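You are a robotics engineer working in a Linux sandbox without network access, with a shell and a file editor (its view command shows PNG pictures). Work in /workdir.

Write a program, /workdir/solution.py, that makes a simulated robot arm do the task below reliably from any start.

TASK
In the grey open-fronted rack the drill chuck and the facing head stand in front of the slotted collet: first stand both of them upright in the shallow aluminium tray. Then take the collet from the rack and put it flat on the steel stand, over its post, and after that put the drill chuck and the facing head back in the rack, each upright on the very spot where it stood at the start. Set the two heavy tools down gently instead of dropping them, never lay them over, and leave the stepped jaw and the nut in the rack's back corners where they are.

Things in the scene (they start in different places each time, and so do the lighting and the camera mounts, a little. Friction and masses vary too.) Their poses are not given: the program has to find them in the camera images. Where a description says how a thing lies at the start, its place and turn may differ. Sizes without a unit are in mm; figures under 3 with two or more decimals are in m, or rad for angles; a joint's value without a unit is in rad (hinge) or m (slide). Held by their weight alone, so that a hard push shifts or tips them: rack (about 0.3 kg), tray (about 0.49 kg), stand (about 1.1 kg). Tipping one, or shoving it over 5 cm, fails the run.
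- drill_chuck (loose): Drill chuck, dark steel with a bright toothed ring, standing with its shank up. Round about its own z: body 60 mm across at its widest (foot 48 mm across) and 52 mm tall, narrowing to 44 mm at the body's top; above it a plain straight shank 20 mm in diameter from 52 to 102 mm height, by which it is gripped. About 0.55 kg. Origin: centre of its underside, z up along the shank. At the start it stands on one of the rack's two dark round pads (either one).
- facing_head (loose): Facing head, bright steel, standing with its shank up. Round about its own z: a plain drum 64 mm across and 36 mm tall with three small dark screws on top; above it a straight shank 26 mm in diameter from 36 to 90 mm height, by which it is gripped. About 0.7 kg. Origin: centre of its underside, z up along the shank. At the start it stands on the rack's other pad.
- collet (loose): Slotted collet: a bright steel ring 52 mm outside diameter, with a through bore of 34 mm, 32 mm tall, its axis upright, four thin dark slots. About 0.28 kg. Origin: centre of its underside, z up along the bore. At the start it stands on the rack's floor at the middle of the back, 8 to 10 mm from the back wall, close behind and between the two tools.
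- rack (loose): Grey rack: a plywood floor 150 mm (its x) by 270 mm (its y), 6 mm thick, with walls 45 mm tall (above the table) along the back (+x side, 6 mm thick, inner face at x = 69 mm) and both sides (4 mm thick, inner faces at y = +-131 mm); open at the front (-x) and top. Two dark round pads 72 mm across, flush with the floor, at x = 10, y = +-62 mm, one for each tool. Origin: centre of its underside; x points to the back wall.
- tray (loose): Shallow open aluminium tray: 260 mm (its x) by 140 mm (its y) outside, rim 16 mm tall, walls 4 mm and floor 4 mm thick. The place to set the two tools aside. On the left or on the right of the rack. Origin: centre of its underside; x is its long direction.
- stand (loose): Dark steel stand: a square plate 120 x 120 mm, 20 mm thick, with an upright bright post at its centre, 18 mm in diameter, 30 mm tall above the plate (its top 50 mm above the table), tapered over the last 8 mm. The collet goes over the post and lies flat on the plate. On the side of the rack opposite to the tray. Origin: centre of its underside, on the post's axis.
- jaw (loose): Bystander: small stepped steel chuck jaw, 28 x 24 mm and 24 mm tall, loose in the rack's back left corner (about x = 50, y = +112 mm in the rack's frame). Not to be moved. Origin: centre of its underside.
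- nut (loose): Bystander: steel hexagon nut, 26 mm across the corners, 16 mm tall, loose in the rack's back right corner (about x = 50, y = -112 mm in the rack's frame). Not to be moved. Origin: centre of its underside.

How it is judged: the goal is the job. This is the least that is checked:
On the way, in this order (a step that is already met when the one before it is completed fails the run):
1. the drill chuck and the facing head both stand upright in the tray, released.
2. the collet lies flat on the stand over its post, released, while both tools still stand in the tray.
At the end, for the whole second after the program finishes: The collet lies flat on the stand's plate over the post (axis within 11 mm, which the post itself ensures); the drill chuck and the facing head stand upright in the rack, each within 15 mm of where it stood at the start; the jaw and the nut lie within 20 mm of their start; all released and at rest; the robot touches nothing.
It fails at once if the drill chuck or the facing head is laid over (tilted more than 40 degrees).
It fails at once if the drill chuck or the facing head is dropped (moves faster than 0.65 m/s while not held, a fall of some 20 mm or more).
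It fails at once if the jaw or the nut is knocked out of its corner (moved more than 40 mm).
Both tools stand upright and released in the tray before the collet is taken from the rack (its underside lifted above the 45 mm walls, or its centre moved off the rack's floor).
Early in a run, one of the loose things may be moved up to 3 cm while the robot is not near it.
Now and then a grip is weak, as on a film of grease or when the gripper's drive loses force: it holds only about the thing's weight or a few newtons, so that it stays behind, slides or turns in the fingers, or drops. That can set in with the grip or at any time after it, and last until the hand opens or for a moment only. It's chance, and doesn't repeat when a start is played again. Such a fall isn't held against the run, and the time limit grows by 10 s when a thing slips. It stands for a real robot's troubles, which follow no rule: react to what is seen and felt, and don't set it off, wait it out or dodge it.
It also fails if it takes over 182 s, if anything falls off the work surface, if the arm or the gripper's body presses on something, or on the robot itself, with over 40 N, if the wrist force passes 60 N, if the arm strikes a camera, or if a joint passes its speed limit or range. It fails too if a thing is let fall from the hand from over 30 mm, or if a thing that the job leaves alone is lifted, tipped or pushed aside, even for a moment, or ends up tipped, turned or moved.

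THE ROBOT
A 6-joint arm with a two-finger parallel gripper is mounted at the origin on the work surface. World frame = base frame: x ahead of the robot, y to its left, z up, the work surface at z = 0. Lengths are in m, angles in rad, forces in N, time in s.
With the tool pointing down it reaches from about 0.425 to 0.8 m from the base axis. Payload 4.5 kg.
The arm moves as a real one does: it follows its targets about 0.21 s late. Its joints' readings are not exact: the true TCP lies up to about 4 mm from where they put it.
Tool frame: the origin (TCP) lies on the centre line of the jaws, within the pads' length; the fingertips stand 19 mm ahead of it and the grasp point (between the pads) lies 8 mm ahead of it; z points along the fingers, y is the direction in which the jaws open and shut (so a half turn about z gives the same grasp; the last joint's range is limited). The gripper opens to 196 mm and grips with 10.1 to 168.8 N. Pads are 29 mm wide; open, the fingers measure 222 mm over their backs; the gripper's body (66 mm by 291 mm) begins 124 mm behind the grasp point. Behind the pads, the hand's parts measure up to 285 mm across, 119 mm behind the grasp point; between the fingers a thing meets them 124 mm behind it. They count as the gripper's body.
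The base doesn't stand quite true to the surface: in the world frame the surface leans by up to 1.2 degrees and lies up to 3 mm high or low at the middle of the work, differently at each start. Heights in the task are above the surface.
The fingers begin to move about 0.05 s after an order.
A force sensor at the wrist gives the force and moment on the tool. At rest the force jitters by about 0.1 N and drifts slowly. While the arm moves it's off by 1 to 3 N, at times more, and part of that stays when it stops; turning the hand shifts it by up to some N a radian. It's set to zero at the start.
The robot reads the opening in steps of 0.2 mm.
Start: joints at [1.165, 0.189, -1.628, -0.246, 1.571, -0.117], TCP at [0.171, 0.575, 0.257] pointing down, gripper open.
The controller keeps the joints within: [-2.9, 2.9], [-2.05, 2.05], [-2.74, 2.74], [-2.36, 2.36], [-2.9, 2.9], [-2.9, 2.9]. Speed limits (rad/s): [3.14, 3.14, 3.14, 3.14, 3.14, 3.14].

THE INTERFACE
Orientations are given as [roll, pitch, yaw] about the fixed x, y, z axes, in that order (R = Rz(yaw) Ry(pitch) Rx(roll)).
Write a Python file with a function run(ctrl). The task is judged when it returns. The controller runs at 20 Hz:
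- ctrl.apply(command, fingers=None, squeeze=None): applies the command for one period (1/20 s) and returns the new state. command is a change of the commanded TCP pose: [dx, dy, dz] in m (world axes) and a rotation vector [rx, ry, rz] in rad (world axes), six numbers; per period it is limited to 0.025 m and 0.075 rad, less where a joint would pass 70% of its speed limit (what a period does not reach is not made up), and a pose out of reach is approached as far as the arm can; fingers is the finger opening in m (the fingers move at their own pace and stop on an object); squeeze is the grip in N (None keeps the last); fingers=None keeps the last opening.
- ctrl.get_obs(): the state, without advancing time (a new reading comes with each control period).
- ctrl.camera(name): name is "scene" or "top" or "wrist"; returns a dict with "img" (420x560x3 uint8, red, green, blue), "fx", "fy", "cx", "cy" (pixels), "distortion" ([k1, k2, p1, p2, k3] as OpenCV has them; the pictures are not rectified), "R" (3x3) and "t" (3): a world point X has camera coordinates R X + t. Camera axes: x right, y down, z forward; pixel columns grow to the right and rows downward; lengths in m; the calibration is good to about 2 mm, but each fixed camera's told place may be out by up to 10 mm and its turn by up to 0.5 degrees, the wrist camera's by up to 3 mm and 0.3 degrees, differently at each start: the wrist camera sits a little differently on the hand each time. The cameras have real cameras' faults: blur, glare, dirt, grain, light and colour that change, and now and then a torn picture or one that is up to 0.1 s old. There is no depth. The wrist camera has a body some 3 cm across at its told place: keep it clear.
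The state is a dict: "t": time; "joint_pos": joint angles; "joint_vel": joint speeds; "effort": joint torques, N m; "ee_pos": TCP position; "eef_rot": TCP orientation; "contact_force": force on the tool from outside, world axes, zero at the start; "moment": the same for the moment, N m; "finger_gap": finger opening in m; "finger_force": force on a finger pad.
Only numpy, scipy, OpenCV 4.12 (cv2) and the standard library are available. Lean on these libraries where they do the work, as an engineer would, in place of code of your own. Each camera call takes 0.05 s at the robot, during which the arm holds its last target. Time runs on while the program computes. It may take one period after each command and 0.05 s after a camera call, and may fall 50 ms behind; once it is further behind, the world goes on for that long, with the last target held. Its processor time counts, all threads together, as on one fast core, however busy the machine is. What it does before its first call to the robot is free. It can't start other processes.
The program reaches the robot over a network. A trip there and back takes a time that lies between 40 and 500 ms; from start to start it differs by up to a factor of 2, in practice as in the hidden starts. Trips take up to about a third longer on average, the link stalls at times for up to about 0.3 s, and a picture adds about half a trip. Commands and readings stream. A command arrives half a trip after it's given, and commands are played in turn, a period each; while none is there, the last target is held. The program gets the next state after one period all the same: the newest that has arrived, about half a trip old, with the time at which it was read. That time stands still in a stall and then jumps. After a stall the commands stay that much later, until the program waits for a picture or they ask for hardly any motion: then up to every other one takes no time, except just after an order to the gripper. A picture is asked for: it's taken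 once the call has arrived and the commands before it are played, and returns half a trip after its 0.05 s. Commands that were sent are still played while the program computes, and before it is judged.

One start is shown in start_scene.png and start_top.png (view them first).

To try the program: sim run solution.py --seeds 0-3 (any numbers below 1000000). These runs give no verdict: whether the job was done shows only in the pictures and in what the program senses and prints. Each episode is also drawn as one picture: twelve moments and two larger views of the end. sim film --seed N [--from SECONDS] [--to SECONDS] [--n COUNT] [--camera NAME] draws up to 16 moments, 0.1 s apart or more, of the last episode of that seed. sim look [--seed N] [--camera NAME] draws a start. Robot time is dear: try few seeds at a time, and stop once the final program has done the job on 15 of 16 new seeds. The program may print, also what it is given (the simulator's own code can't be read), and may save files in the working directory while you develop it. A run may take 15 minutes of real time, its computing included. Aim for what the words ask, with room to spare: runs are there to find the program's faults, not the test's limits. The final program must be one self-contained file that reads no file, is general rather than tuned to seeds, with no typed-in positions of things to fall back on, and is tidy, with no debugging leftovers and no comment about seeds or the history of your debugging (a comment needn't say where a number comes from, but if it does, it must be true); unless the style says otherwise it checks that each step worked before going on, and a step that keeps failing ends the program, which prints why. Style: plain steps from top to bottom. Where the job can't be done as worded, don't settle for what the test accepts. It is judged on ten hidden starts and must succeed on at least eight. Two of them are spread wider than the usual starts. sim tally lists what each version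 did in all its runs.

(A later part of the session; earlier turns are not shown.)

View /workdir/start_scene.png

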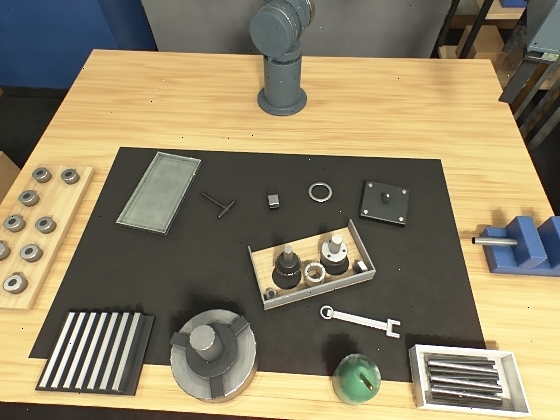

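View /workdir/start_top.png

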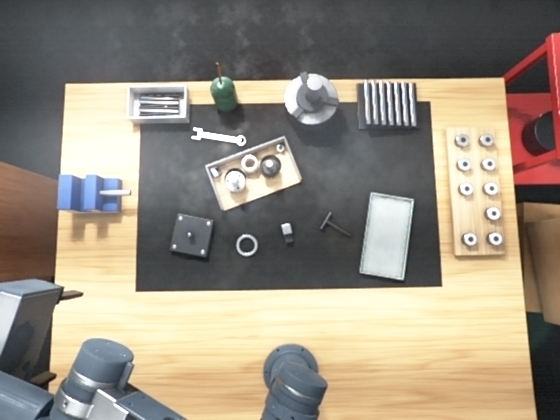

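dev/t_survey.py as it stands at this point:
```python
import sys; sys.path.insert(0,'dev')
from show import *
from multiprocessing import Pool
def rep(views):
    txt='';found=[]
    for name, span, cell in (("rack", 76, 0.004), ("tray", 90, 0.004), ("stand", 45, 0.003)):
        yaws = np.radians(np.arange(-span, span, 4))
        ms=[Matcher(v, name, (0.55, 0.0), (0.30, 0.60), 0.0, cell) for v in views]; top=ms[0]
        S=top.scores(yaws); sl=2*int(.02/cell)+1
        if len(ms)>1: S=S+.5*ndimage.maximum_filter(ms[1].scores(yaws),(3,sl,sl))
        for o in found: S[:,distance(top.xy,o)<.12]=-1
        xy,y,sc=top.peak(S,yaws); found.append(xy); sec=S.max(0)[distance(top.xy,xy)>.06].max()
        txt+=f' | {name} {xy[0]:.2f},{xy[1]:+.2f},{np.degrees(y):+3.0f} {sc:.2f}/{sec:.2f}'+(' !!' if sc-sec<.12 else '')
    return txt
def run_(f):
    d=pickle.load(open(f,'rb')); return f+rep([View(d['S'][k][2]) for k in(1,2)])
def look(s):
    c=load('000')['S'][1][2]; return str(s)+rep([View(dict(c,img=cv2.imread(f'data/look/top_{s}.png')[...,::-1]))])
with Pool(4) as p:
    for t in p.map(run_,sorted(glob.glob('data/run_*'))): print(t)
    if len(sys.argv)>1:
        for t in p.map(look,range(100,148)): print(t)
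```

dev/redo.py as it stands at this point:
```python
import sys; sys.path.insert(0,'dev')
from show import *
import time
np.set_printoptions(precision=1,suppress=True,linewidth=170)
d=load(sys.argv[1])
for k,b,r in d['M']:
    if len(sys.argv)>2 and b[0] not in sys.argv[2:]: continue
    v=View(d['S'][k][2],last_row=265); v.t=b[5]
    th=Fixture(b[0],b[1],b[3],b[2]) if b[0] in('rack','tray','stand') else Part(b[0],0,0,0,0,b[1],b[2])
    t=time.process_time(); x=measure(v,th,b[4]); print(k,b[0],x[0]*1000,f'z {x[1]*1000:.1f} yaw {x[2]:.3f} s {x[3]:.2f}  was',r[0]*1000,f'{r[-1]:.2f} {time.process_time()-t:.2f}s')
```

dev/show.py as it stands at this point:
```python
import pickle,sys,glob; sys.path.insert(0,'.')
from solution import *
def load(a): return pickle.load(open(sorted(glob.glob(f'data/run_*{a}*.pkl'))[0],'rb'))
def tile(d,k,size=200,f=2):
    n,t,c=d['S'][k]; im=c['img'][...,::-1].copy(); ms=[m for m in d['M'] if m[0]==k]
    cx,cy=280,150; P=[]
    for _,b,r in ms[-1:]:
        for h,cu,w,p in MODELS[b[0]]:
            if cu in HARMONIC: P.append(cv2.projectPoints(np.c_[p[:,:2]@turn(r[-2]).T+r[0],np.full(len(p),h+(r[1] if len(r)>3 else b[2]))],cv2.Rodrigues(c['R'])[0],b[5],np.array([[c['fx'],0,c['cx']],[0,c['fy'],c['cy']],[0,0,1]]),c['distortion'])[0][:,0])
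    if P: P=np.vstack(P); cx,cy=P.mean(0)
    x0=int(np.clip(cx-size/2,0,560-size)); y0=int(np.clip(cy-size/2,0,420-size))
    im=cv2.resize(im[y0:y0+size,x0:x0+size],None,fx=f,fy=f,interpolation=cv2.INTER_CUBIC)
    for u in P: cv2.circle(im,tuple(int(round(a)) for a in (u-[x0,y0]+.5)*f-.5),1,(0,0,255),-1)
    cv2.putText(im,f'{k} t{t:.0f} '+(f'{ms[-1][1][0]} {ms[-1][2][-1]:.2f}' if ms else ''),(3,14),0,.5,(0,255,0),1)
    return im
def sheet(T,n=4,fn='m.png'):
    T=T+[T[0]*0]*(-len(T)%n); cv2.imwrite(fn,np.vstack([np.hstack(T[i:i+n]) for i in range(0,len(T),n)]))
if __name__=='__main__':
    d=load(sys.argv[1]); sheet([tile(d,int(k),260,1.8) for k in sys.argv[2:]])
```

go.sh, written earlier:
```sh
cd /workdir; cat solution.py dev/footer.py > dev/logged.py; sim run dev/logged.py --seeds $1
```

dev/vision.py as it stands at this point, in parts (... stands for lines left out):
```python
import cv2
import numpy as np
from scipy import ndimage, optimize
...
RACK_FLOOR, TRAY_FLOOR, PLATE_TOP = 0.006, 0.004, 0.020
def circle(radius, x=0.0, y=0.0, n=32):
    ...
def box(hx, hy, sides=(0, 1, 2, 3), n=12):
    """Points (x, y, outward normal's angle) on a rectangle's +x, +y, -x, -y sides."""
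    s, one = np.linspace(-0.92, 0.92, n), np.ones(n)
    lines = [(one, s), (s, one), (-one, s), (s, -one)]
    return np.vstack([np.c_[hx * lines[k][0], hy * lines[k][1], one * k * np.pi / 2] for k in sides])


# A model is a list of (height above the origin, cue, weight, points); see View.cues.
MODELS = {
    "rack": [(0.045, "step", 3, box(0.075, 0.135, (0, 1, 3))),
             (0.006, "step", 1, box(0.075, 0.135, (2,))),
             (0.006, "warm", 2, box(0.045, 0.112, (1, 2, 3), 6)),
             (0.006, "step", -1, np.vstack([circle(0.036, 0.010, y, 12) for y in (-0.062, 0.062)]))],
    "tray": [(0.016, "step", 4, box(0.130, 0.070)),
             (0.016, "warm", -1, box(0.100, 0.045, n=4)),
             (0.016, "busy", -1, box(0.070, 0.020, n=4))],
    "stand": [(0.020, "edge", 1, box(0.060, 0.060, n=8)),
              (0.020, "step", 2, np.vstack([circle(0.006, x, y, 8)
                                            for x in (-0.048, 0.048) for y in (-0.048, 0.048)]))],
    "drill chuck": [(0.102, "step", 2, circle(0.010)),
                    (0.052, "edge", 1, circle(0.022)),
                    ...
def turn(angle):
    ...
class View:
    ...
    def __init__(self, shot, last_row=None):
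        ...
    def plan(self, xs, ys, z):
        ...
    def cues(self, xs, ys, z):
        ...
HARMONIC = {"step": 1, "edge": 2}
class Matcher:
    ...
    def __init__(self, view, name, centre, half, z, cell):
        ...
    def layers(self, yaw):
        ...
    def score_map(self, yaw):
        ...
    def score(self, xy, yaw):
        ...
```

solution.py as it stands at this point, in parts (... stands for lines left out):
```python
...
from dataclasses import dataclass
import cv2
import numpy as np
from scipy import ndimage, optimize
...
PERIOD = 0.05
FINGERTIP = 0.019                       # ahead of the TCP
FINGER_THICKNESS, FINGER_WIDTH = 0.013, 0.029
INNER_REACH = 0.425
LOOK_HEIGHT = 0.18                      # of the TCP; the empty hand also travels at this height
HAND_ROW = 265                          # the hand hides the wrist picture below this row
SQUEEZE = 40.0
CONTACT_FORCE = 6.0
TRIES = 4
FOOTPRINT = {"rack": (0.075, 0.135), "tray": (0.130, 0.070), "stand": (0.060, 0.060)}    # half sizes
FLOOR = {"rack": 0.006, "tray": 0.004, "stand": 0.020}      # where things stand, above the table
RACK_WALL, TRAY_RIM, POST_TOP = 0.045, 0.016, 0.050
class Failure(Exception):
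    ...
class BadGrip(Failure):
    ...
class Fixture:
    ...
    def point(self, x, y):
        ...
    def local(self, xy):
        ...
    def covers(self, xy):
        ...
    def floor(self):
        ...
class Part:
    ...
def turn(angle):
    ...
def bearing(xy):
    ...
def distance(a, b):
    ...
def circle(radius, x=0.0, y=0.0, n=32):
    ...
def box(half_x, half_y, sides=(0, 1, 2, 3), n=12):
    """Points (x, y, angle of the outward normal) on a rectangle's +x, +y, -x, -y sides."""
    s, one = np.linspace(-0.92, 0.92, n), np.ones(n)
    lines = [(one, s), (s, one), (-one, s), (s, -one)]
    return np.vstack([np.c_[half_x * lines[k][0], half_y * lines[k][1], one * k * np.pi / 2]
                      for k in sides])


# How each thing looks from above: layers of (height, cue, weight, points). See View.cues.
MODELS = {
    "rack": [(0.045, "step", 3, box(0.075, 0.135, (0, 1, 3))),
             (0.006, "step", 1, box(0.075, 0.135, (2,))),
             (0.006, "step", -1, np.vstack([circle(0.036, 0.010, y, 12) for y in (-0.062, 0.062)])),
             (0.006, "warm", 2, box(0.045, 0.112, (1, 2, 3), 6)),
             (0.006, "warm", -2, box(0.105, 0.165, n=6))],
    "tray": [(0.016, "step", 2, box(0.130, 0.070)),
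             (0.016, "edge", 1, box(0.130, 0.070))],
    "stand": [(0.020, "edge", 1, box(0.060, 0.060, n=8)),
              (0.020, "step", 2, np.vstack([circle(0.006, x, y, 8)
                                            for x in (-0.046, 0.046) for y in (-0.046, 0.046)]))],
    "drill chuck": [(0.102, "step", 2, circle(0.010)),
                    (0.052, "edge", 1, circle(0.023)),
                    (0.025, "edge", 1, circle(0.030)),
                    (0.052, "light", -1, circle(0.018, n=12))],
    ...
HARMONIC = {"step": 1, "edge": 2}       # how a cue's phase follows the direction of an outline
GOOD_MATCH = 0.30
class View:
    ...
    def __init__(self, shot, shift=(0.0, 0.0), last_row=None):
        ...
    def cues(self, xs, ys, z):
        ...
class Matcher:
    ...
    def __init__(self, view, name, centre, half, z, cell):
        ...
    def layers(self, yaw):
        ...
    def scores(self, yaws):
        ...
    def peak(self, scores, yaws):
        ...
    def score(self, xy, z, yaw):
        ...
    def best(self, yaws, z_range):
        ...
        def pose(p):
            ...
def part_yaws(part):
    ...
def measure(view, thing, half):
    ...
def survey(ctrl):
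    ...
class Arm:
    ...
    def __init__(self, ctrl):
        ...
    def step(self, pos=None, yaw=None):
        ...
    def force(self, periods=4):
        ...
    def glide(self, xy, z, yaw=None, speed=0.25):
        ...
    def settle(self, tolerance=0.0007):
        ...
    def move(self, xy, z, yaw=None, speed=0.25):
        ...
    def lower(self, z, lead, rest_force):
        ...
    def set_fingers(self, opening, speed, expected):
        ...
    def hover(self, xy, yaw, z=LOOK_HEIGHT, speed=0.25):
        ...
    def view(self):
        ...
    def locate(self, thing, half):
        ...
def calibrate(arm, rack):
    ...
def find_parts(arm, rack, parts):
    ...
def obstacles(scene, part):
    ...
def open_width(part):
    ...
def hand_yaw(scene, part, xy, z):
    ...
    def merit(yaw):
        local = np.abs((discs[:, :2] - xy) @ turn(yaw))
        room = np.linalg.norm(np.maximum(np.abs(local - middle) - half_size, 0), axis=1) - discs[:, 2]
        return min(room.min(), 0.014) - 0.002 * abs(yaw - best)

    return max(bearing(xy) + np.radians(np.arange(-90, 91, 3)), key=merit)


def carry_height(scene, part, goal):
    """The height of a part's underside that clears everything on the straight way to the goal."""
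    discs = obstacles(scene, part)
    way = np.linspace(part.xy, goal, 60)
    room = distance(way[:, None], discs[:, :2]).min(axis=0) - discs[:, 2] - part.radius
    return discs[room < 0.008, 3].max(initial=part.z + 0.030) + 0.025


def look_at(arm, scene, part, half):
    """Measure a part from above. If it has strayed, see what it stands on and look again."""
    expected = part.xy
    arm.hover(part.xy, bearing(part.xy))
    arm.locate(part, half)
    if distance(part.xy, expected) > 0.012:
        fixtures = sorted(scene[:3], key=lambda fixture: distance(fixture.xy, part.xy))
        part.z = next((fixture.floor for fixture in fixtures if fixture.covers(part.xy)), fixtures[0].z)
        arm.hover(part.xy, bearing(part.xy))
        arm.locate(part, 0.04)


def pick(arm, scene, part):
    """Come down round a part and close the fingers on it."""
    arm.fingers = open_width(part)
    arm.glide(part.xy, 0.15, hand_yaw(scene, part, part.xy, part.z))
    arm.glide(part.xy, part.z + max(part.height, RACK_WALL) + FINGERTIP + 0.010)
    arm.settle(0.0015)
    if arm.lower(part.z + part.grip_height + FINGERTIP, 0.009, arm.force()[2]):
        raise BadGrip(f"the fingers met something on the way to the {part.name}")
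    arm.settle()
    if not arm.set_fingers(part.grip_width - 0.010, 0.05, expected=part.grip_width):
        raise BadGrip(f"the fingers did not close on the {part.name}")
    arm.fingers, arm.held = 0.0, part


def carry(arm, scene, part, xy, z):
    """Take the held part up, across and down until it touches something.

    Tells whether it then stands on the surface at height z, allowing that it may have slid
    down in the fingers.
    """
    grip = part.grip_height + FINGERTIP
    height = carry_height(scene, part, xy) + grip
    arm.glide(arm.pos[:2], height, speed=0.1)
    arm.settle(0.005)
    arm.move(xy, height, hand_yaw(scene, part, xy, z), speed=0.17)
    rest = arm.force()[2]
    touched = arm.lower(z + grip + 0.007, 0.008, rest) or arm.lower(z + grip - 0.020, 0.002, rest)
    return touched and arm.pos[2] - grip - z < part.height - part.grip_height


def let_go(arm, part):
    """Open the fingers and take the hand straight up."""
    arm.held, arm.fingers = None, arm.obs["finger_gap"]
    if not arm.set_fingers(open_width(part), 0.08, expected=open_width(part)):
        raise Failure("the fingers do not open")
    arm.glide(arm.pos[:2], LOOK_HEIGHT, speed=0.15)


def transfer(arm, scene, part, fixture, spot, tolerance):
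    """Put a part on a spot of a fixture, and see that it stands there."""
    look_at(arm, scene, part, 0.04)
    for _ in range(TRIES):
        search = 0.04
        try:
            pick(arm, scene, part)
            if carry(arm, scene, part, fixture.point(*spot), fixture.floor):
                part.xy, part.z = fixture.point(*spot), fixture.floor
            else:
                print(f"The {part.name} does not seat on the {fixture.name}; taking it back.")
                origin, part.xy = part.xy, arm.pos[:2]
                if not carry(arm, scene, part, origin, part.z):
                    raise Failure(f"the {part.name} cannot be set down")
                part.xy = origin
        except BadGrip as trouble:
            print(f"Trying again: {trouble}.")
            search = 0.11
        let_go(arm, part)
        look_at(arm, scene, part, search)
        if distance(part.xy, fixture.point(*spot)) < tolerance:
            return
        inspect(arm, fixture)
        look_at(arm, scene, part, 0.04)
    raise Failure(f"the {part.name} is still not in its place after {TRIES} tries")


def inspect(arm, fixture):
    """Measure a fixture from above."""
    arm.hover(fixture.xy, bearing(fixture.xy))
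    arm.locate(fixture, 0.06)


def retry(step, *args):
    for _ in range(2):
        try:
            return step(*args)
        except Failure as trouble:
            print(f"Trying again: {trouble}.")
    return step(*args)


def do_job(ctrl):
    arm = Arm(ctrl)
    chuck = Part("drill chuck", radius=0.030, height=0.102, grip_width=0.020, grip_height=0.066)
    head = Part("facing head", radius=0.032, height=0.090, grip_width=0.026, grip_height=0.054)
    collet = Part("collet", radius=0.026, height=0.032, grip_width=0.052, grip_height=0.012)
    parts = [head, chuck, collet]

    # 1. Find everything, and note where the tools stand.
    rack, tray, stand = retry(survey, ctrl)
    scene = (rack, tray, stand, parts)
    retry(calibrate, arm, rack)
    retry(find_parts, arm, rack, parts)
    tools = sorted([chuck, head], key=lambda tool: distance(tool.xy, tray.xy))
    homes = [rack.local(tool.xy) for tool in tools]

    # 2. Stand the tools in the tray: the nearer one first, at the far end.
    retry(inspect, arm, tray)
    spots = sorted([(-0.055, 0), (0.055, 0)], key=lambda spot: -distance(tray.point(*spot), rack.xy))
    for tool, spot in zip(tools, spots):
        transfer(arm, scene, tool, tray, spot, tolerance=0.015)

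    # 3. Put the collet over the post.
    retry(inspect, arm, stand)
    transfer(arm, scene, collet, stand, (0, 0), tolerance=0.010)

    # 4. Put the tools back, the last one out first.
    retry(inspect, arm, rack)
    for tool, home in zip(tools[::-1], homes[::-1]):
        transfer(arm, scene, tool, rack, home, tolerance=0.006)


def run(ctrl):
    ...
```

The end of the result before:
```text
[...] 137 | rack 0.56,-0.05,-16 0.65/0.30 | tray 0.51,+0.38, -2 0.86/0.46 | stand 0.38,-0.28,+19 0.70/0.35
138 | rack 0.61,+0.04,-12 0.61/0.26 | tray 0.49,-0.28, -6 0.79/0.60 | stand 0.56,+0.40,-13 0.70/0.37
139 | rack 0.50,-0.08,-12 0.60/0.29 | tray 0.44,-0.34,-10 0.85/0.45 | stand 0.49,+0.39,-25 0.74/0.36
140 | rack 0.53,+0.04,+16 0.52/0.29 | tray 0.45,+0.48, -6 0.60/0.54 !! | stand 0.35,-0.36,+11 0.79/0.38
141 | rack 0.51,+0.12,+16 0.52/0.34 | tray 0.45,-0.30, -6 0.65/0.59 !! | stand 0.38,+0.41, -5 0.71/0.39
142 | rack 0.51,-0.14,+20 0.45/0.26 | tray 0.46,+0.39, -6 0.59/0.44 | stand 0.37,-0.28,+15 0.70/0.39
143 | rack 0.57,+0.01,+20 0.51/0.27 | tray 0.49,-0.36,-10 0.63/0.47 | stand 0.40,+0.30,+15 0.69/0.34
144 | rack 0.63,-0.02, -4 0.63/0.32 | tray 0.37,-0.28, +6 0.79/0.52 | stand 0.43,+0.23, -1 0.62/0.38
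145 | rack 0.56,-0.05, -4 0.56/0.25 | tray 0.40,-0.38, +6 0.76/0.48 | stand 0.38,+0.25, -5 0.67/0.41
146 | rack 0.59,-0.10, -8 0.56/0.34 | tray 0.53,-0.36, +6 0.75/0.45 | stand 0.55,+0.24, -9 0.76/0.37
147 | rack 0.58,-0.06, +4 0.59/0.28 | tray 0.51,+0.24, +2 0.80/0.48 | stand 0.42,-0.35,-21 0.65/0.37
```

```bash
cd /workdir; python3 - <<'E'
s=open('solution.py').read()
a='''(0.016, "edge", 1, box(0.130, 0.070))],'''
assert a in s
s=s.replace(a,'''(0.016, "edge", 1, box(0.130, 0.070)),
             (0.004, "light", 0.7, box(0.090, 0.035, n=4)),
             (0.000, "light", -0.7, box(0.155, 0.095, n=4))],''')
open('solution.py','w').write(s)
E
python3 dev/t_survey.py 1 | cut -d'|' -f1,3 | paste - - ; for r in 002 003; do python3 dev/redo.py $r tray|head -1; done; time bash dev/go.sh 2,3,5,6
```

```text
data/run_000_014c.pkl | tray 0.42,-0.29, -2 1.29/0.70 	data/run_001_3009.pkl | tray 0.46,+0.43,-10 0.82/0.56 
data/run_002_a2d4.pkl | tray 0.41,-0.41,-10 0.91/0.59 	data/run_003_65e4.pkl | tray 0.47,-0.35,-10 1.21/0.60 
data/run_004_8c5d.pkl | tray 0.48,-0.36, -6 1.18/0.57 	100 | tray 0.41,+0.31,+10 0.81/0.52 
101 | tray 0.43,-0.24, -6 0.68/0.39 	102 | tray 0.49,-0.30, +2 0.80/0.50 
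103 | tray 0.45,+0.39, +2 0.66/0.53 	104 | tray 0.51,+0.34, -2 0.68/0.48 
105 | tray 0.38,-0.42, -2 0.71/0.43 	106 | tray 0.49,+0.32, -6 0.86/0.42 
107 | tray 0.39,-0.34,+10 0.71/0.48 	108 | tray 0.40,-0.35, +6 0.76/0.41 
109 | tray 0.61,+0.35, -2 0.67/0.58 !! 	110 | tray 0.58,+0.35, +2 0.84/0.42 
111 | tray 0.41,+0.29,+10 0.82/0.50 	112 | tray 0.55,+0.40, -6 0.73/0.44 
113 | tray 0.49,-0.30,-10 0.81/0.50 	114 | tray 0.46,+0.30, -2 0.71/0.40 
115 | tray 0.38,-0.39, -2 0.69/0.39 	116 | tray 0.43,-0.42, +2 0.70/0.42 
117 | tray 0.42,-0.35, -2 0.73/0.49 	118 | tray 0.59,-0.40,+10 0.72/0.56 
119 | tray 0.40,-0.34, -2 0.61/0.42 	120 | tray 0.55,+0.27, -2 0.85/0.42 
121 | tray 0.35,-0.36, -2 0.82/0.50 	122 | tray 0.57,+0.42,-10 0.76/0.43 
123 | tray 0.39,-0.28, -6 0.75/0.43 	124 | tray 0.43,+0.38, +2 0.75/0.41 
125 | tray 0.48,-0.37,+10 0.77/0.38 	126 | tray 0.41,+0.34,+10 0.86/0.52 
127 | tray 0.41,+0.41, +6 0.74/0.46 	128 | tray 0.48,+0.44,+10 0.75/0.44 
129 | tray 0.47,-0.42, -2 0.74/0.56 	130 | tray 0.47,+0.38, -2 0.83/0.44 
131 | tray 0.53,+0.30, -2 0.79/0.44 	132 | tray 0.44,+0.40,+10 0.71/0.42 
133 | tray 0.53,-0.40,+10 0.58/0.47 !! 	134 | tray 0.45,+0.42, +2 0.74/0.44 
135 | tray 0.53,+0.26, -2 0.81/0.54 	136 | tray 0.38,-0.28, -6 0.64/0.48 
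137 | tray 0.51,+0.38, -2 0.86/0.42 	138 | tray 0.49,-0.28, -6 0.81/0.51 
139 | tray 0.44,-0.34,-10 0.85/0.41 	140 | tray 0.45,+0.48, -6 0.64/0.47 
141 | tray 0.45,-0.30, -6 0.75/0.51 	142 | tray 0.46,+0.39, -6 0.66/0.39 
143 | tray 0.49,-0.36,-10 0.69/0.39 	144 | tray 0.37,-0.28, +6 0.74/0.47 
145 | tray 0.40,-0.38, +6 0.80/0.41 	146 | tray 0.53,-0.36, +2 0.76/0.47 
147 | tray 0.51,+0.24, +2 0.83/0.45 	
13 tray [ 385.9 -404.3] z -11.3 yaw -0.134 s 0.72  was [ 390.1 -404.6] 0.27 0.09s
13 tray [ 463.7 -347.3] z -11.5 yaw -0.183 s 0.80  was [ 467.7 -349.5] 0.25 0.10s
seed 2: ran (112.78 s, 1.46 s of it while the program computed)
  peaks (forces smoothed over 0.04 s; joint_speed as a share of its limit): {'wrist_N': 9.44, 'joint_speed': 0.46}
  printed:
    [110.9] Done.
    data/run_008_65e4.pkl
seed 3: ran (108.22 s, 1.43 s of it while the program computed)
  peaks (forces smoothed over 0.04 s; joint_speed as a share of its limit): {'wrist_N': 9.88, 'joint_speed': 0.46}
  printed:
    [106.4] Done.
    data/run_006_a2d4.pkl
seed 5: ran (107.96 s, 1.44 s of it while the program computed)
  peaks (forces smoothed over 0.04 s; joint_speed as a share of its limit): {'wrist_N': 11.1, 'joint_speed': 0.46}
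  printed:
    [106.1] Done.
    data/run_007_3009.pkl
seed 6: ran (102.78 s, 1.35 s of it while the program computed)
  peaks (forces smoothed over 0.04 s; joint_speed as a share of its limit): {'wrist_N': 9.21, 'joint_speed': 0.47}
  printed:
    [100.7] Done.
    data/run_005_35aa.pkl
seed 2 drawn, picture: /workdir/pics/film_10_2.png
seed 3 drawn, picture: /workdir/pics/film_10_3.png
seed 5 drawn, picture: /workdir/pics/film_10_5.png
seed 6 drawn, picture: /workdir/pics/film_10_6.png
4 run

real	1m53.038s
user	0m0.033s
sys	0m0.011s
```

```bash
cd /workdir; cat > dev/summ.py <<'E'
import sys; sys.path.insert(0,'dev')
from show import *
import re,collections
np.set_printoptions(precision=0,suppress=True,linewidth=200)
for a in sys.argv[1:]:
    d=load(a+'_'); print('==',a)
    sc=collections.defaultdict(list)
    for k,b,r in d['M']: sc[b[0]].append(r[-1])
    print(' min scores',{k:round(float(min(v)),2) for k,v in sc.items()},[e for t,e in d['E'] if 'camera_e' in e])
    print(' dz',[re.search(r'dz (\S+)',e)[1] for t,e in d['E'] if e.startswith('z ')][1::2], 'heights',[e[2:] for t,e in d['E'] if e.startswith('= 0.1') and 0])
    last=None;o=[]
    for k,b,r in d['M']:
        if b[0]!=last or d['S'][k][1]!=lt: o.append(f"{b[0][:2]}@{d['S'][k][1]:.0f}:{(r[0]-b[1])*1000}".replace('.',''))
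        last=b[0];lt=d['S'][k][1]
    print(' ',*o)
    ff=[(round(o['t'],1),round(o['finger_force'])) for c,f,o in d['L'] if f==0 and o['finger_force']<35]
    if ff: print('  weak',ff[:40])
    # what moved between the first and last fixed pictures / first picture and wrist survey
    if d['S'][-1][0]=='scene':
        F={}
        for k,b,r in d['M']:
            if b[0] not in F or (b[0]=='rack' and d['S'][k][1]<14): F[b[0]]=r
        for cam in(1,2):
            v=View(d['S'][cam][2]); o=[]
            for n,r in F.items():
                fx=n in FLOOR
                x=Matcher(v,n,r[0],.045,r[1],.002 if fx else .0015).best(r[2]+np.radians(np.arange(-12,13,2)) if fx else [r[2]],0)
                o.append(f"{n[:6]} {(r[0]-x[0])*1000}({x[3]*100:.0f})".replace('.',''))
            print('  vs t0',d['S'][cam][0],*o)
E
python3 dev/summ.py 004 005 006 007 008
```

View /workdir/pics/film_10_2.png

```text
== 004
 min scores {'rack': 0.48, 'tray': 0.59, 'facing head': 0.57, 'drill chuck': 0.54, 'stand': 0.79, 'collet': 0.59} ['camera_error [0.2772 0.9055]']
Traceback (most recent call last):
  File "/workdir/dev/summ.py", line 10, in <module>
    print(' dz',[re.search(r'dz (\S+)',e)[1] for t,e in d['E'] if e.startswith('z ')][1::2], 'heights',[e[2:] for t,e in d['E'] if e.startswith('= 0.1') and 0])
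                 ~~~~~~~~~~~~~~~~~~~~~~~~^^^
TypeError: 'NoneType' object is not subscriptable
```

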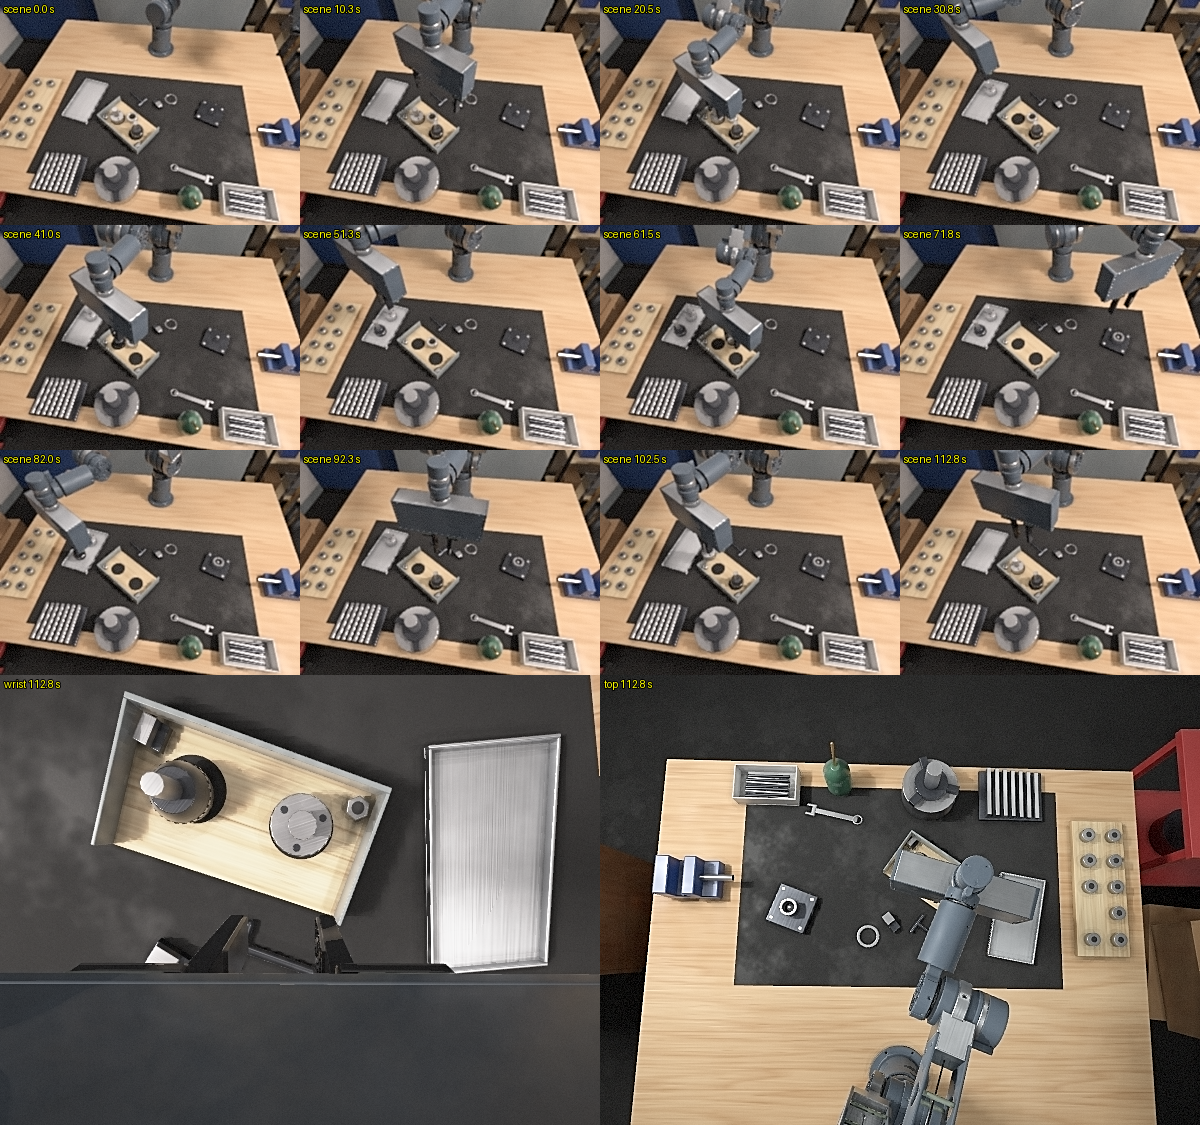

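```bash
cd /workdir; python3 dev/summ.py 005 006 007 008
```

```text
== 005
 min scores {'rack': 0.48, 'tray': 0.79, 'drill chuck': 0.44, 'facing head': 0.53, 'stand': 0.72, 'collet': 0.83} ['camera_error [1.1184 1.6823]']
 dz ['0.6', '-0.9', '4.3', '0.3', '-1.2'] heights []
  ra@5:[0 3] ra@8:[-3  2] ra@10:[ 0 -2] tr@13:[-18  -5] dr@15:[-0 -0] dr@29:[1 0] fa@32:[0 1] fa@47:[1 1] st@50:[0 7] co@52:[0 0] co@65:[ 1 -0] ra@67:[0 0] fa@69:[-0 -0] fa@84:[1 1] dr@86:[-0  0] dr@101:[1 1]
  vs t0 top rack [-1  5](61) tray [-17  -4](82) drill  [1 5](58) facing [-0  6](52) stand [1 9](82) collet [1 5](76)
  vs t0 scene rack [-6  1](57) tray [-21 -10](77) drill  [-2  2](55) facing [-4  2](57) stand [-2  6](71) collet [-5  1](88)
== 006
 min scores {'rack': 0.58, 'tray': 0.72, 'drill chuck': 0.54, 'facing head': 0.54, 'stand': 0.77, 'collet': 0.82} ['camera_error [0.945 0.71 ]']
 dz ['0.4', '0.8', '4.2', '-1.5', '-1.1'] heights []
  ra@7:[-5  9] ra@10:[-1  2] ra@12:[ 0 -1] tr@15:[-20   8] dr@17:[ 0 -1] dr@31:[ 0 -1] fa@33:[-1 -1] fa@48:[ 1 -0] st@52:[-4  7] co@54:[ 0 -0] co@69:[1 1] ra@72:[-0  0] fa@74:[ 0 -0] fa@89:[1 1] dr@92:[-0  0] dr@106:[ 0 -0]
  vs t0 top rack [-5 10](60) tray [-18  13](63) drill  [-2  8](46) facing [-4  9](51) stand [-6  5](86) collet [-4  9](59)
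  vs t0 scene rack [-3  0](58) tray [-21   3](57) drill  [-23 -12](34) facing [-1  1](47) stand [-1 -1](75) collet [-2  1](78)
== 007
 min scores {'rack': 0.58, 'tray': 0.74, 'facing head': 0.54, 'drill chuck': 0.56, 'stand': 0.79, 'collet': 0.7} ['camera_error [-1.6448  2.4032]']
 dz ['0.2', '1.8', '4.2', '-2.5', '-0.7'] heights []
  ra@6:[1 5] ra@9:[-3 -4] ra@11:[3 1] tr@14:[ 12 -13] fa@16:[0 0] fa@30:[0 2] dr@33:[0 0] dr@47:[1 1] st@50:[ 4 -5] co@53:[-0 -0] co@70:[ 2 -0] ra@72:[-0  0] dr@74:[-0 -0] dr@90:[1 0] fa@92:[-0  0] fa@106:[0 1]
  vs t0 top rack [-0  1](63) tray [ 11 -11](48) facing [-4  2](36) drill  [-1  2](58) stand [4 4](80) collet [-1  3](53)
  vs t0 scene rack [2 3](45) tray [ 21 -13](60) facing [2 4](48) drill  [1 3](38) stand [ 6 14](64) collet [-0  3](72)
== 008
 min scores {'rack': 0.53, 'tray': 0.8, 'facing head': 0.52, 'drill chuck': 0.57, 'stand': 0.73, 'collet': 0.63} ['camera_error [2.6261 2.5415]']
 dz ['2.3', '0.5', '5.9', '-0.1', '-1.9'] heights []
  ra@6:[-11  -1] ra@9:[-4  5] ra@11:[-0 -4] tr@14:[-10   1] fa@16:[-0 -0] fa@32:[2 1] dr@34:[-0  0] dr@51:[1 0] st@54:[-5 26] co@56:[-0 -0] co@71:[1 2] ra@74:[-0 -0] dr@76:[-0  0] dr@92:[1 1] fa@95:[ 0 -0] fa@111:[2 1]
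  vs t0 top rack [-16   0](54) tray [-11   5](67) facing [-11   3](44) drill  [-11   2](51) stand [-5 23](84) collet [-12   1](38)
  vs t0 scene rack [-1 -7](53) tray [ 3 -6](81) facing [ 2 -6](58) drill  [ 3 -5](42) stand [13 20](72) collet [ 0 -5](71)
```

```bash
cd /workdir; cat > dev/t_false.py <<'E'
import sys; sys.path.insert(0,'dev')
from show import *
from multiprocessing import Pool
def f(a):
    d=load(a+'_'); o={}
    for k,b,r in d['M'][::2]:
        if b[0] in FLOOR: continue
        v=View(d['S'][k][2],last_row=265); v.t=b[5]
        p=Part(b[0],0,0,0,0,r[0]+[.03,-.04],r[1]); y=part_yaws(p)
        m=Matcher(v,b[0],p.xy,.11,p.z,.001); S=m.scores(y).max(0); far=distance(m.xy,r[0])>.012
        o.setdefault(b[0],[]).append(f'{S[~far].max():.2f}/{S[far].max():.2f}')
    P=np.array([x[2]['ee_pos'] for x in d['L']]); R=np.hypot(P[:,0],P[:,1]); i=R.argmin()
    return a,o,'rmin',R.min().round(3),d['L'][i][2]['joint_pos'].round(2),'rmax',R.max().round(3)
with Pool(4) as p:
    for r in p.map(f,sys.argv[1:]): print(*r)
E
python3 dev/t_false.py 005 006 007 008
```

```text
005 {'drill chuck': ['0.66/0.30', '0.42/0.34', '0.44/0.36', '0.68/0.31'], 'facing head': ['0.54/0.28', '0.54/0.27', '0.55/0.28', '0.53/0.25'], 'collet': ['0.83/0.25', '0.87/0.23']} rmin 0.391 [ 0.25 -0.36 -2.27 -0.34  1.57 -0.84] rmax 0.6
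006 {'drill chuck': ['0.61/0.30', '0.64/0.23', '0.64/0.23', '0.61/0.31'], 'facing head': ['0.64/0.32', '0.52/0.29', '0.53/0.28', '0.62/0.32'], 'collet': ['0.82/0.27', '0.88/0.20']} rmin 0.426 [ 0.34 -0.26 -2.19 -0.36  1.57 -0.76] rmax 0.664
007 {'facing head': ['0.58/0.31', '0.51/0.31', '0.52/0.32', '0.59/0.31'], 'drill chuck': ['0.60/0.30', '0.68/0.32', '0.66/0.34', '0.63/0.30'], 'collet': ['0.69/0.23', '0.87/0.32']} rmin 0.424 [-0.3  -0.21 -2.29 -0.51  1.57 -0.11] rmax 0.669
008 {'facing head': ['0.53/0.39', '0.52/0.31', '0.52/0.29', '0.52/0.34'], 'drill chuck': ['0.74/0.36', '0.70/0.30', '0.70/0.30', '0.61/0.27'], 'collet': ['0.63/0.27', '0.85/0.25']} rmin 0.415 [ 0.29 -0.29 -2.22 -0.36  1.57 -0.8 ] rmax 0.63
```

```bash
cd /workdir; python3 - <<'E'
import sys; sys.path.insert(0,'dev')
from show import *
import solution as S
T=[]
for a in('000','004','005','006','007','008'):
    d=load(a+'_'); ks=[m[0] for m in d['M'] if m[1][0]=='drill chuck']
    for k in (ks[0],ks[2]):
        M=d['M']; t=tile(d,k,100,3.5); T.append(t)
sheet(T,4)
E
```

View /workdir/m.png

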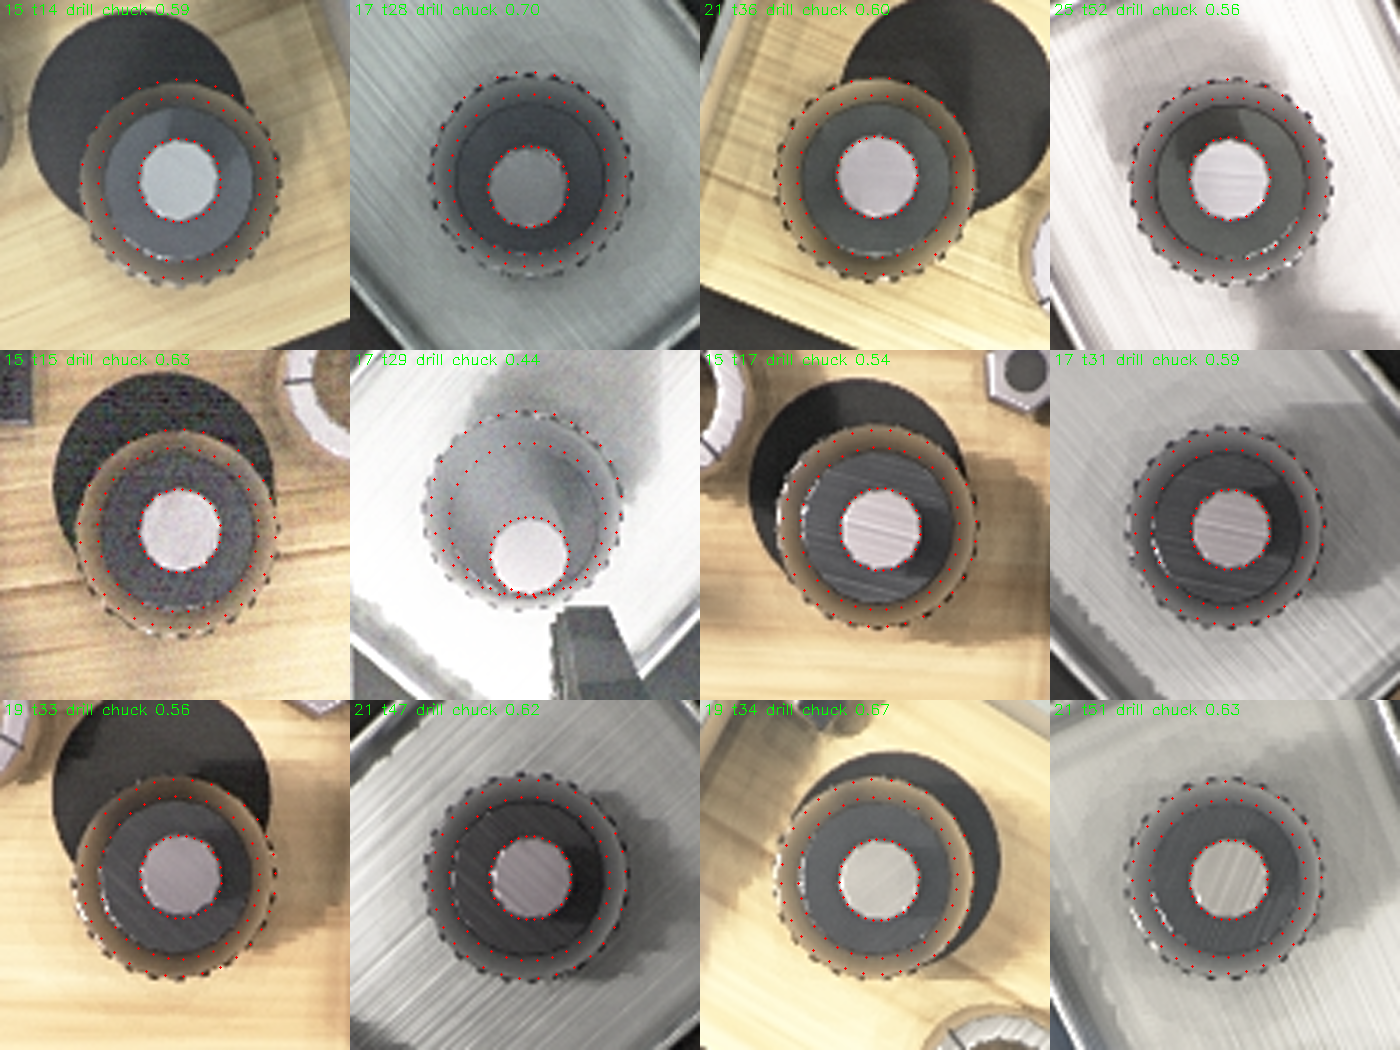

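```bash
cd /workdir; python3 - <<'E'
s=open('solution.py').read()
def rep(a,b):
    global s
    assert s.count(a)==1,a
    s=s.replace(a,b)
rep('circle(0.023)),','circle(0.022)),')
rep('''(0.052, "light", -1, circle(0.018, n=12))],''','''(0.102, "light", 0.5, circle(0.005, n=6)),
                    (0.052, "light", -0.5, circle(0.018, n=12))],''')
rep('''np.vstack([circle(0.006, x, y, 8)
                                            for x in (-0.046, 0.046) for y in (-0.046, 0.046)]))],''','''np.vstack([circle(0.006, x * 0.0455, y * 0.0455, 8)
                                            for x in (-1, 1) for y in (-1, 1)]))],''')
rep("[(-0.055, 0), (0.055, 0)]","[(-0.05, 0), (0.05, 0)]")
a=s.index("def transfer(");b=s.index("def retry(")
s=s[:a]+'''def transfer(arm, scene, part, fixture, spot, tolerance):
    """Put a part on a spot of a fixture, and see that it stands there."""
    look_at(arm, scene, part, 0.04)
    for _ in range(TRIES):
        goal, slipped = fixture.point(*spot), False
        try:
            pick(arm, scene, part)
            if not carry(arm, scene, part, goal, fixture.floor):
                print(f"The {part.name} does not seat on the {fixture.name}; taking it back.")
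                if not carry(arm, scene, part, part.xy, part.z):
                    raise Failure(f"the {part.name} cannot be set down")
        except BadGrip as trouble:
            print(f"Trying again: {trouble}.")
            slipped = True
        let_go(arm, part)
        look_at(arm, scene, part, 0.11 if slipped else 0.04)
        if distance(part.xy, goal) < tolerance:
            return
        if not slipped:
            inspect(arm, fixture)
    raise Failure(f"the {part.name} is still not in its place after {TRIES} tries")


'''+s[b:]
rep('''def look_at(''','''def inspect(arm, fixture):
    """Measure a fixture from above."""
    arm.hover(fixture.xy, bearing(fixture.xy))
    arm.locate(fixture, 0.06)


def look_at(''')
rep('''def carry_height(scene, part, goal):''','''def carry_height(scene, part, start, goal):''')
rep("np.linspace(part.xy, goal, 60)","np.linspace(start, goal, 60)")
rep("carry_height(scene, part, xy) + grip","carry_height(scene, part, arm.pos[:2], xy) + grip")
rep('''    Tells whether it then stands on the surface at height z, allowing that it may have slid
    down in the fingers.
''','''    Tells whether it then stands on the surface at height z, allowing that it may have slid
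    down in the fingers. If so, that is noted as its place.
''')
rep('''    return touched and arm.pos[2] - grip - z < part.height - part.grip_height
''','''    seated = touched and arm.pos[2] - grip - z < part.height - part.grip_height
    if seated:
        part.xy, part.z = xy, z
    return seated
''')
rep('''    arm.fingers = open_width(part)
    arm.glide(part.xy, 0.15, hand_yaw(scene, part, part.xy, part.z))
''','''    arm.fingers = open_width(part)
    arm.glide(part.xy, 0.155, hand_yaw(scene, part, part.xy, part.z))
''')
rep('''    if distance(part.xy, expected) > 0.012:
        fixtures = sorted(scene[:3], key=lambda fixture: distance(fixture.xy, part.xy))
        part.z = next((fixture.floor for fixture in fixtures if fixture.covers(part.xy)), fixtures[0].z)
        arm.hover(part.xy, bearing(part.xy))
        arm.locate(part, 0.04)
''','''    fixtures = sorted(scene[:3], key=lambda fixture: distance(fixture.xy, part.xy))
    z = next((fixture.floor for fixture in fixtures if fixture.covers(part.xy)), fixtures[0].z)
    if distance(part.xy, expected) > 0.012 or abs(z - part.z) > 0.003:
        part.z = z
        arm.hover(part.xy, bearing(part.xy))
        arm.locate(part, 0.04)
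''')
rep("If it has strayed, see what it stands on and look again.","If its place or its height was not the expected one, look again.")
open('solution.py','w').write(s)
E
python3 dev/t_false.py 005 006 007 008 | cut -c1-200; bash dev/go.sh 200-203
```

```text
005 {'drill chuck': ['0.65/0.29', '0.51/0.25', '0.53/0.29', '0.66/0.28'], 'facing head': ['0.54/0.28', '0.54/0.27', '0.55/0.28', '0.53/0.25'], 'collet': ['0.83/0.25', '0.87/0.23']} rmin 0.391 [ 0.25 -
006 {'drill chuck': ['0.64/0.28', '0.59/0.31', '0.59/0.31', '0.65/0.30'], 'facing head': ['0.64/0.32', '0.52/0.29', '0.53/0.28', '0.62/0.32'], 'collet': ['0.82/0.27', '0.88/0.20']} rmin 0.426 [ 0.34 -
007 {'facing head': ['0.58/0.31', '0.51/0.31', '0.52/0.32', '0.59/0.31'], 'drill chuck': ['0.60/0.29', '0.55/0.23', '0.54/0.24', '0.60/0.28'], 'collet': ['0.69/0.23', '0.87/0.32']} rmin 0.424 [-0.3  -
008 {'facing head': ['0.53/0.39', '0.52/0.31', '0.52/0.29', '0.52/0.34'], 'drill chuck': ['0.70/0.33', '0.62/0.30', '0.61/0.29', '0.62/0.26'], 'collet': ['0.63/0.27', '0.85/0.25']} rmin 0.415 [ 0.29 -
seed 200: ran (108.54 s, 1.38 s of it while the program computed)
  peaks (forces smoothed over 0.04 s; joint_speed as a share of its limit): {'wrist_N': 10.54, 'joint_speed': 0.46}
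  printed:
    [106.5] Done.
    data/run_009_7efa.pkl
seed 201: ran (124.47 s, 1.45 s of it while the program computed)
  peaks (forces smoothed over 0.04 s; joint_speed as a share of its limit): {'wrist_N': 8.74, 'joint_speed': 0.47}
  printed:
    [122.4] Done.
    data/run_012_4227.pkl
seed 202: ran (109.81 s, 1.37 s of it while the program computed)
  peaks (forces smoothed over 0.04 s; joint_speed as a share of its limit): {'wrist_N': 10.33, 'joint_speed': 0.46}
  printed:
    [107.8] Done.
    data/run_010_64a2.pkl
seed 203: ran (121.25 s, 1.43 s of it while the program computed)
  peaks (forces smoothed over 0.04 s; joint_speed as a share of its limit): {'wrist_N': 9.41, 'joint_speed': 0.46}
  printed:
    [119.4] Done.
    data/run_011_c5d2.pkl
seed 200 drawn, picture: /workdir/pics/film_14_200.png
seed 201 drawn, picture: /workdir/pics/film_14_201.png
seed 202 drawn, picture: /workdir/pics/film_14_202.png
seed 203 drawn, picture: /workdir/pics/film_14_203.png
4 run
```

```bash
cd /workdir; python3 dev/summ.py 009 010 011 012; bash dev/go.sh 204-207; python3 dev/summ.py 013 014 015 016
```

```text
== 009
 min scores {'rack': 0.47, 'tray': 0.65, 'drill chuck': 0.53, 'facing head': 0.49, 'stand': 0.7, 'collet': 0.54} ['camera_error [-0.0934 -0.2468]']
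 dz ['1.1', '1.9', '0.8', '-2.5', '-1.8'] heights []
  ra@6:[ 2 12] ra@10:[ 0 -0] ra@12:[-0  0] tr@15:[  6 -20] dr@17:[-1  2] dr@32:[1 2] fa@34:[-0 -0] fa@49:[1 1] st@52:[ 7 11] co@54:[-0 -0] co@70:[ 2 -1] ra@72:[-0  0] fa@74:[0 0] fa@90:[1 1] dr@92:[-0 -0] dr@107:[1 0]
  vs t0 top rack [ 3 11](61) tray [  4 -21](75) drill  [4 8](60) facing [ 3 10](40) stand [ 7 14](84) collet [ 2 10](55)
  vs t0 scene rack [1 6](46) tray [  0 -27](84) drill  [2 4](52) facing [2 6](39) stand [ 8 10](75) collet [1 5](85)
== 010
 min scores {'rack': 0.55, 'tray': 0.85, 'drill chuck': 0.5, 'facing head': 0.52, 'stand': 0.67, 'collet': 0.75} ['camera_error [2.793  0.2686]']
 dz ['1.3', '0.3', '1.9', '-1.1', '-2.0'] heights []
  ra@7:[-8  3] ra@10:[0 5] ra@12:[-2 -2] tr@15:[-4  6] dr@17:[ 0 -1] dr@32:[ 1 -0] fa@34:[-1 -0] fa@50:[ 2 -1] st@53:[-30  16] co@55:[ 0 -0] co@70:[1 1] ra@73:[-0  0] fa@75:[0 0] fa@90:[1 1] dr@92:[0 0] dr@108:[ 0 -0]
  vs t0 top rack [-10   5](55) tray [-4  8](73) drill  [-5  5](45) facing [-7  5](33) stand [-32  14](71) collet [-6  5](67)
  vs t0 scene rack [-5  5](59) tray [-1  6](78) drill  [-5  7](32) facing [-2  5](40) stand [-28  18](63) collet [-2  5](70)
== 011
 min scores {'rack': 0.53, 'tray': 0.76, 'facing head': 0.5, 'drill chuck': 0.54, 'stand': 0.74, 'collet': 0.81} ['camera_error [0.6885 1.4485]']
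 dz ['0.9', '0.0', '1.6', '0.1', '-0.9'] heights []
  ra@5:[  1 -13] ra@9:[-3  1] ra@11:[ 1 -1] tr@14:[-28   0] fa@17:[ 0 -0] fa@34:[-0  1] dr@37:[-0  0] dr@55:[0 2] st@59:[ 1 -8] co@61:[0 0] co@77:[1 0] ra@79:[0 0] dr@81:[ 0 -0] dr@99:[-0  1] fa@102:[-0 -0] fa@119:[0 1]
  vs t0 top rack [ -1 -12](56) tray [-24  -3](55) facing [ -1 -11](47) drill  [  0 -10](65) stand [ 2 -9](87) collet [ -0 -11](69)
  vs t0 scene rack [-8  8](33) tray [-23  16](62) facing [-7  8](44) drill  [-5 10](45) stand [-3 12](63) collet [-8  8](72)
== 012
 min scores {'rack': 0.51, 'tray': 0.8, 'facing head': 0.53, 'drill chuck': 0.51, 'stand': 0.69, 'collet': 0.82} ['camera_error [1.172  1.7139]']
 dz ['0.6', '2.6', '3.1', '-1.0', '1.1'] heights []
  ra@5:[ 2 -5] ra@9:[-3  2] ra@11:[ 1 -2] tr@15:[-24   4] fa@18:[-1 -0] fa@35:[0 2] dr@38:[ 1 -0] dr@55:[-0  1] st@59:[ 2 -7] co@62:[1 0] co@79:[1 0] ra@81:[0 0] dr@83:[0 0] dr@101:[1 0] fa@104:[-0 -0] fa@122:[0 1]
  vs t0 top rack [-2 -4](62) tray [-24   3](68) facing [-2 -3](42) drill  [ 1 -3](60) stand [ 2 -2](84) collet [-1 -3](72)
  vs t0 scene rack [ 0 -2](54) tray [-21   1](73) facing [ 2 -1](52) drill  [ 4 -1](51) stand [8 3](75) collet [ 1 -0](87)
seed 204: ran (105.77 s, 1.42 s of it while the program computed)
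  peaks (forces smoothed over 0.04 s; joint_speed as a share of its limit): {'wrist_N': 10.06, 'joint_speed': 0.46}
  printed:
    [104.0] Done.
    data/run_014_b657.pkl
seed 205: ran (111.0 s, 1.51 s of it while the program computed)
  peaks (forces smoothed over 0.04 s; joint_speed as a share of its limit): {'wrist_N': 10.26, 'joint_speed': 0.46}
  printed:
    [109.2] Done.
    data/run_016_2f9d.pkl
seed 206: ran (106.2 s, 1.52 s of it while the program computed)
  peaks (forces smoothed over 0.04 s; joint_speed as a share of its limit): {'wrist_N': 10.51, 'joint_speed': 0.46}
  printed:
    [104.4] Done.
    data/run_015_0026.pkl
seed 207: ran (101.6 s, 1.45 s of it while the program computed)
  peaks (forces smoothed over 0.04 s; joint_speed as a share of its limit): {'wrist_N': 8.84, 'joint_speed': 0.47}
  printed:
    [99.8] Done.
    data/run_013_5a30.pkl
seed 204 drawn, picture: /workdir/pics/film_18_204.png
seed 205 drawn, picture: /workdir/pics/film_18_205.png
seed 206 drawn, picture: /workdir/pics/film_18_206.png
seed 207 drawn, picture: /workdir/pics/film_18_207.png
4 run
== 013
 min scores {'rack': 0.48, 'tray': 0.76, 'facing head': 0.47, 'drill chuck': 0.55, 'stand': 0.78, 'collet': 0.85} ['camera_error [-2.3485 -0.7261]']
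 dz ['2.2', '0.5', '3.4', '-0.5', '-2.2'] heights []
  ra@5:[5 7] ra@8:[ 1 -4] ra@10:[1 3] tr@13:[21 12] fa@15:[ 1 -1] fa@28:[ 1 -0] dr@30:[-0 -0] dr@45:[ 2 -0] st@48:[ 6 -1] co@50:[1 0] co@65:[1 1] ra@67:[-0  0] dr@69:[-0 -0] dr@83:[1 0] fa@86:[0 0] fa@100:[1 0]
  vs t0 top rack [8 4](58) tray [21 14](75) facing [6 4](48) drill  [7 2](59) stand [ 7 -0](84) collet [6 3](83)
  vs t0 scene rack [9 7](37) tray [35 17](81) facing [9 7](45) drill  [9 4](57) stand [ 6 -1](72) collet [7 6](73)
== 014
 min scores {'rack': 0.56, 'tray': 0.82, 'facing head': 0.53, 'drill chuck': 0.54, 'stand': 0.77, 'collet': 0.87} ['camera_error [ 1.5875 -0.0315]']
 dz ['0.9', '1.6', '0.2', '-2.0', '-1.3'] heights []
  ra@5:[-11   8] ra@8:[-0  3] ra@10:[-1 -1] tr@13:[ -8 -13] fa@15:[ 0 -0] fa@30:[0 2] dr@32:[ 0 -1] dr@47:[1 0] st@50:[-6  7] co@52:[-0  1] co@67:[1 0] ra@70:[0 0] dr@72:[0 0] dr@87:[ 2 -0] fa@89:[0 0] fa@104:[0 1]
  vs t0 top rack [-11   8](61) tray [ -9 -15](73) facing [-9  8](36) drill  [-9  7](53) stand [-6  9](85) collet [-10   8](59)
  vs t0 scene rack [-3  4](61) tray [ -1 -21](64) facing [-1  4](63) drill  [-1  1](34) stand [3 4](68) collet [-2  5](72)
== 015
 min scores {'rack': 0.5, 'tray': 0.81, 'drill chuck': 0.48, 'facing head': 0.52, 'stand': 0.72, 'collet': 0.73} ['camera_error [-0.5806  0.9171]']
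 dz ['0.3', '2.3', '1.1', '-2.6', '-0.7'] heights []
  ra@5:[2 3] ra@8:[-1 -1] ra@10:[1 0] tr@13:[-15  14] dr@15:[ 0 -0] dr@31:[-1 -0] fa@33:[ 0 -1] fa@48:[1 0] st@51:[0 5] co@53:[-0 -0] co@67:[0 1] ra@69:[-0  0] fa@71:[-0 -0] fa@86:[1 1] dr@89:[-0 -0] dr@104:[1 2]
  vs t0 top rack [ 1 -0](67) tray [-13  16](83) drill  [1 0](57) facing [0 0](46) stand [-0  1](85) collet [1 1](68)
  vs t0 scene rack [ 5 -0](51) tray [-4 15](78) drill  [6 0](41) facing [5 0](38) stand [ 4 -2](69) collet [4 1](84)
== 016
 min scores {'rack': 0.56, 'tray': 0.77, 'facing head': 0.54, 'drill chuck': 0.52, 'stand': 0.75, 'collet': 0.8} ['camera_error [-1.5263  0.2445]']
 dz ['0.4', '1.0', '0.7', '-1.7', '-1.0'] heights []
  ra@7:[-4 -0] ra@10:[-0 -3] ra@12:[1 1] tr@15:[-3 -3] fa@17:[0 1] fa@32:[0 1] dr@35:[-0 -0] dr@50:[0 1] st@54:[-13  21] co@56:[1 0] co@71:[1 0] ra@73:[-0  0] dr@75:[-0  0] dr@91:[ 1 -0] fa@94:[ 0 -0] fa@109:[1 1]
  vs t0 top rack [-3 -2](63) tray [-5 -5](74) facing [-4 -2](36) drill  [-2 -1](55) stand [-12  24](83) collet [-4 -1](83)
  vs t0 scene rack [6 5](32) tray [ 7 -4](61) facing [6 4](50) drill  [5 5](39) stand [ 2 35](66) collet [6 5](67)
```

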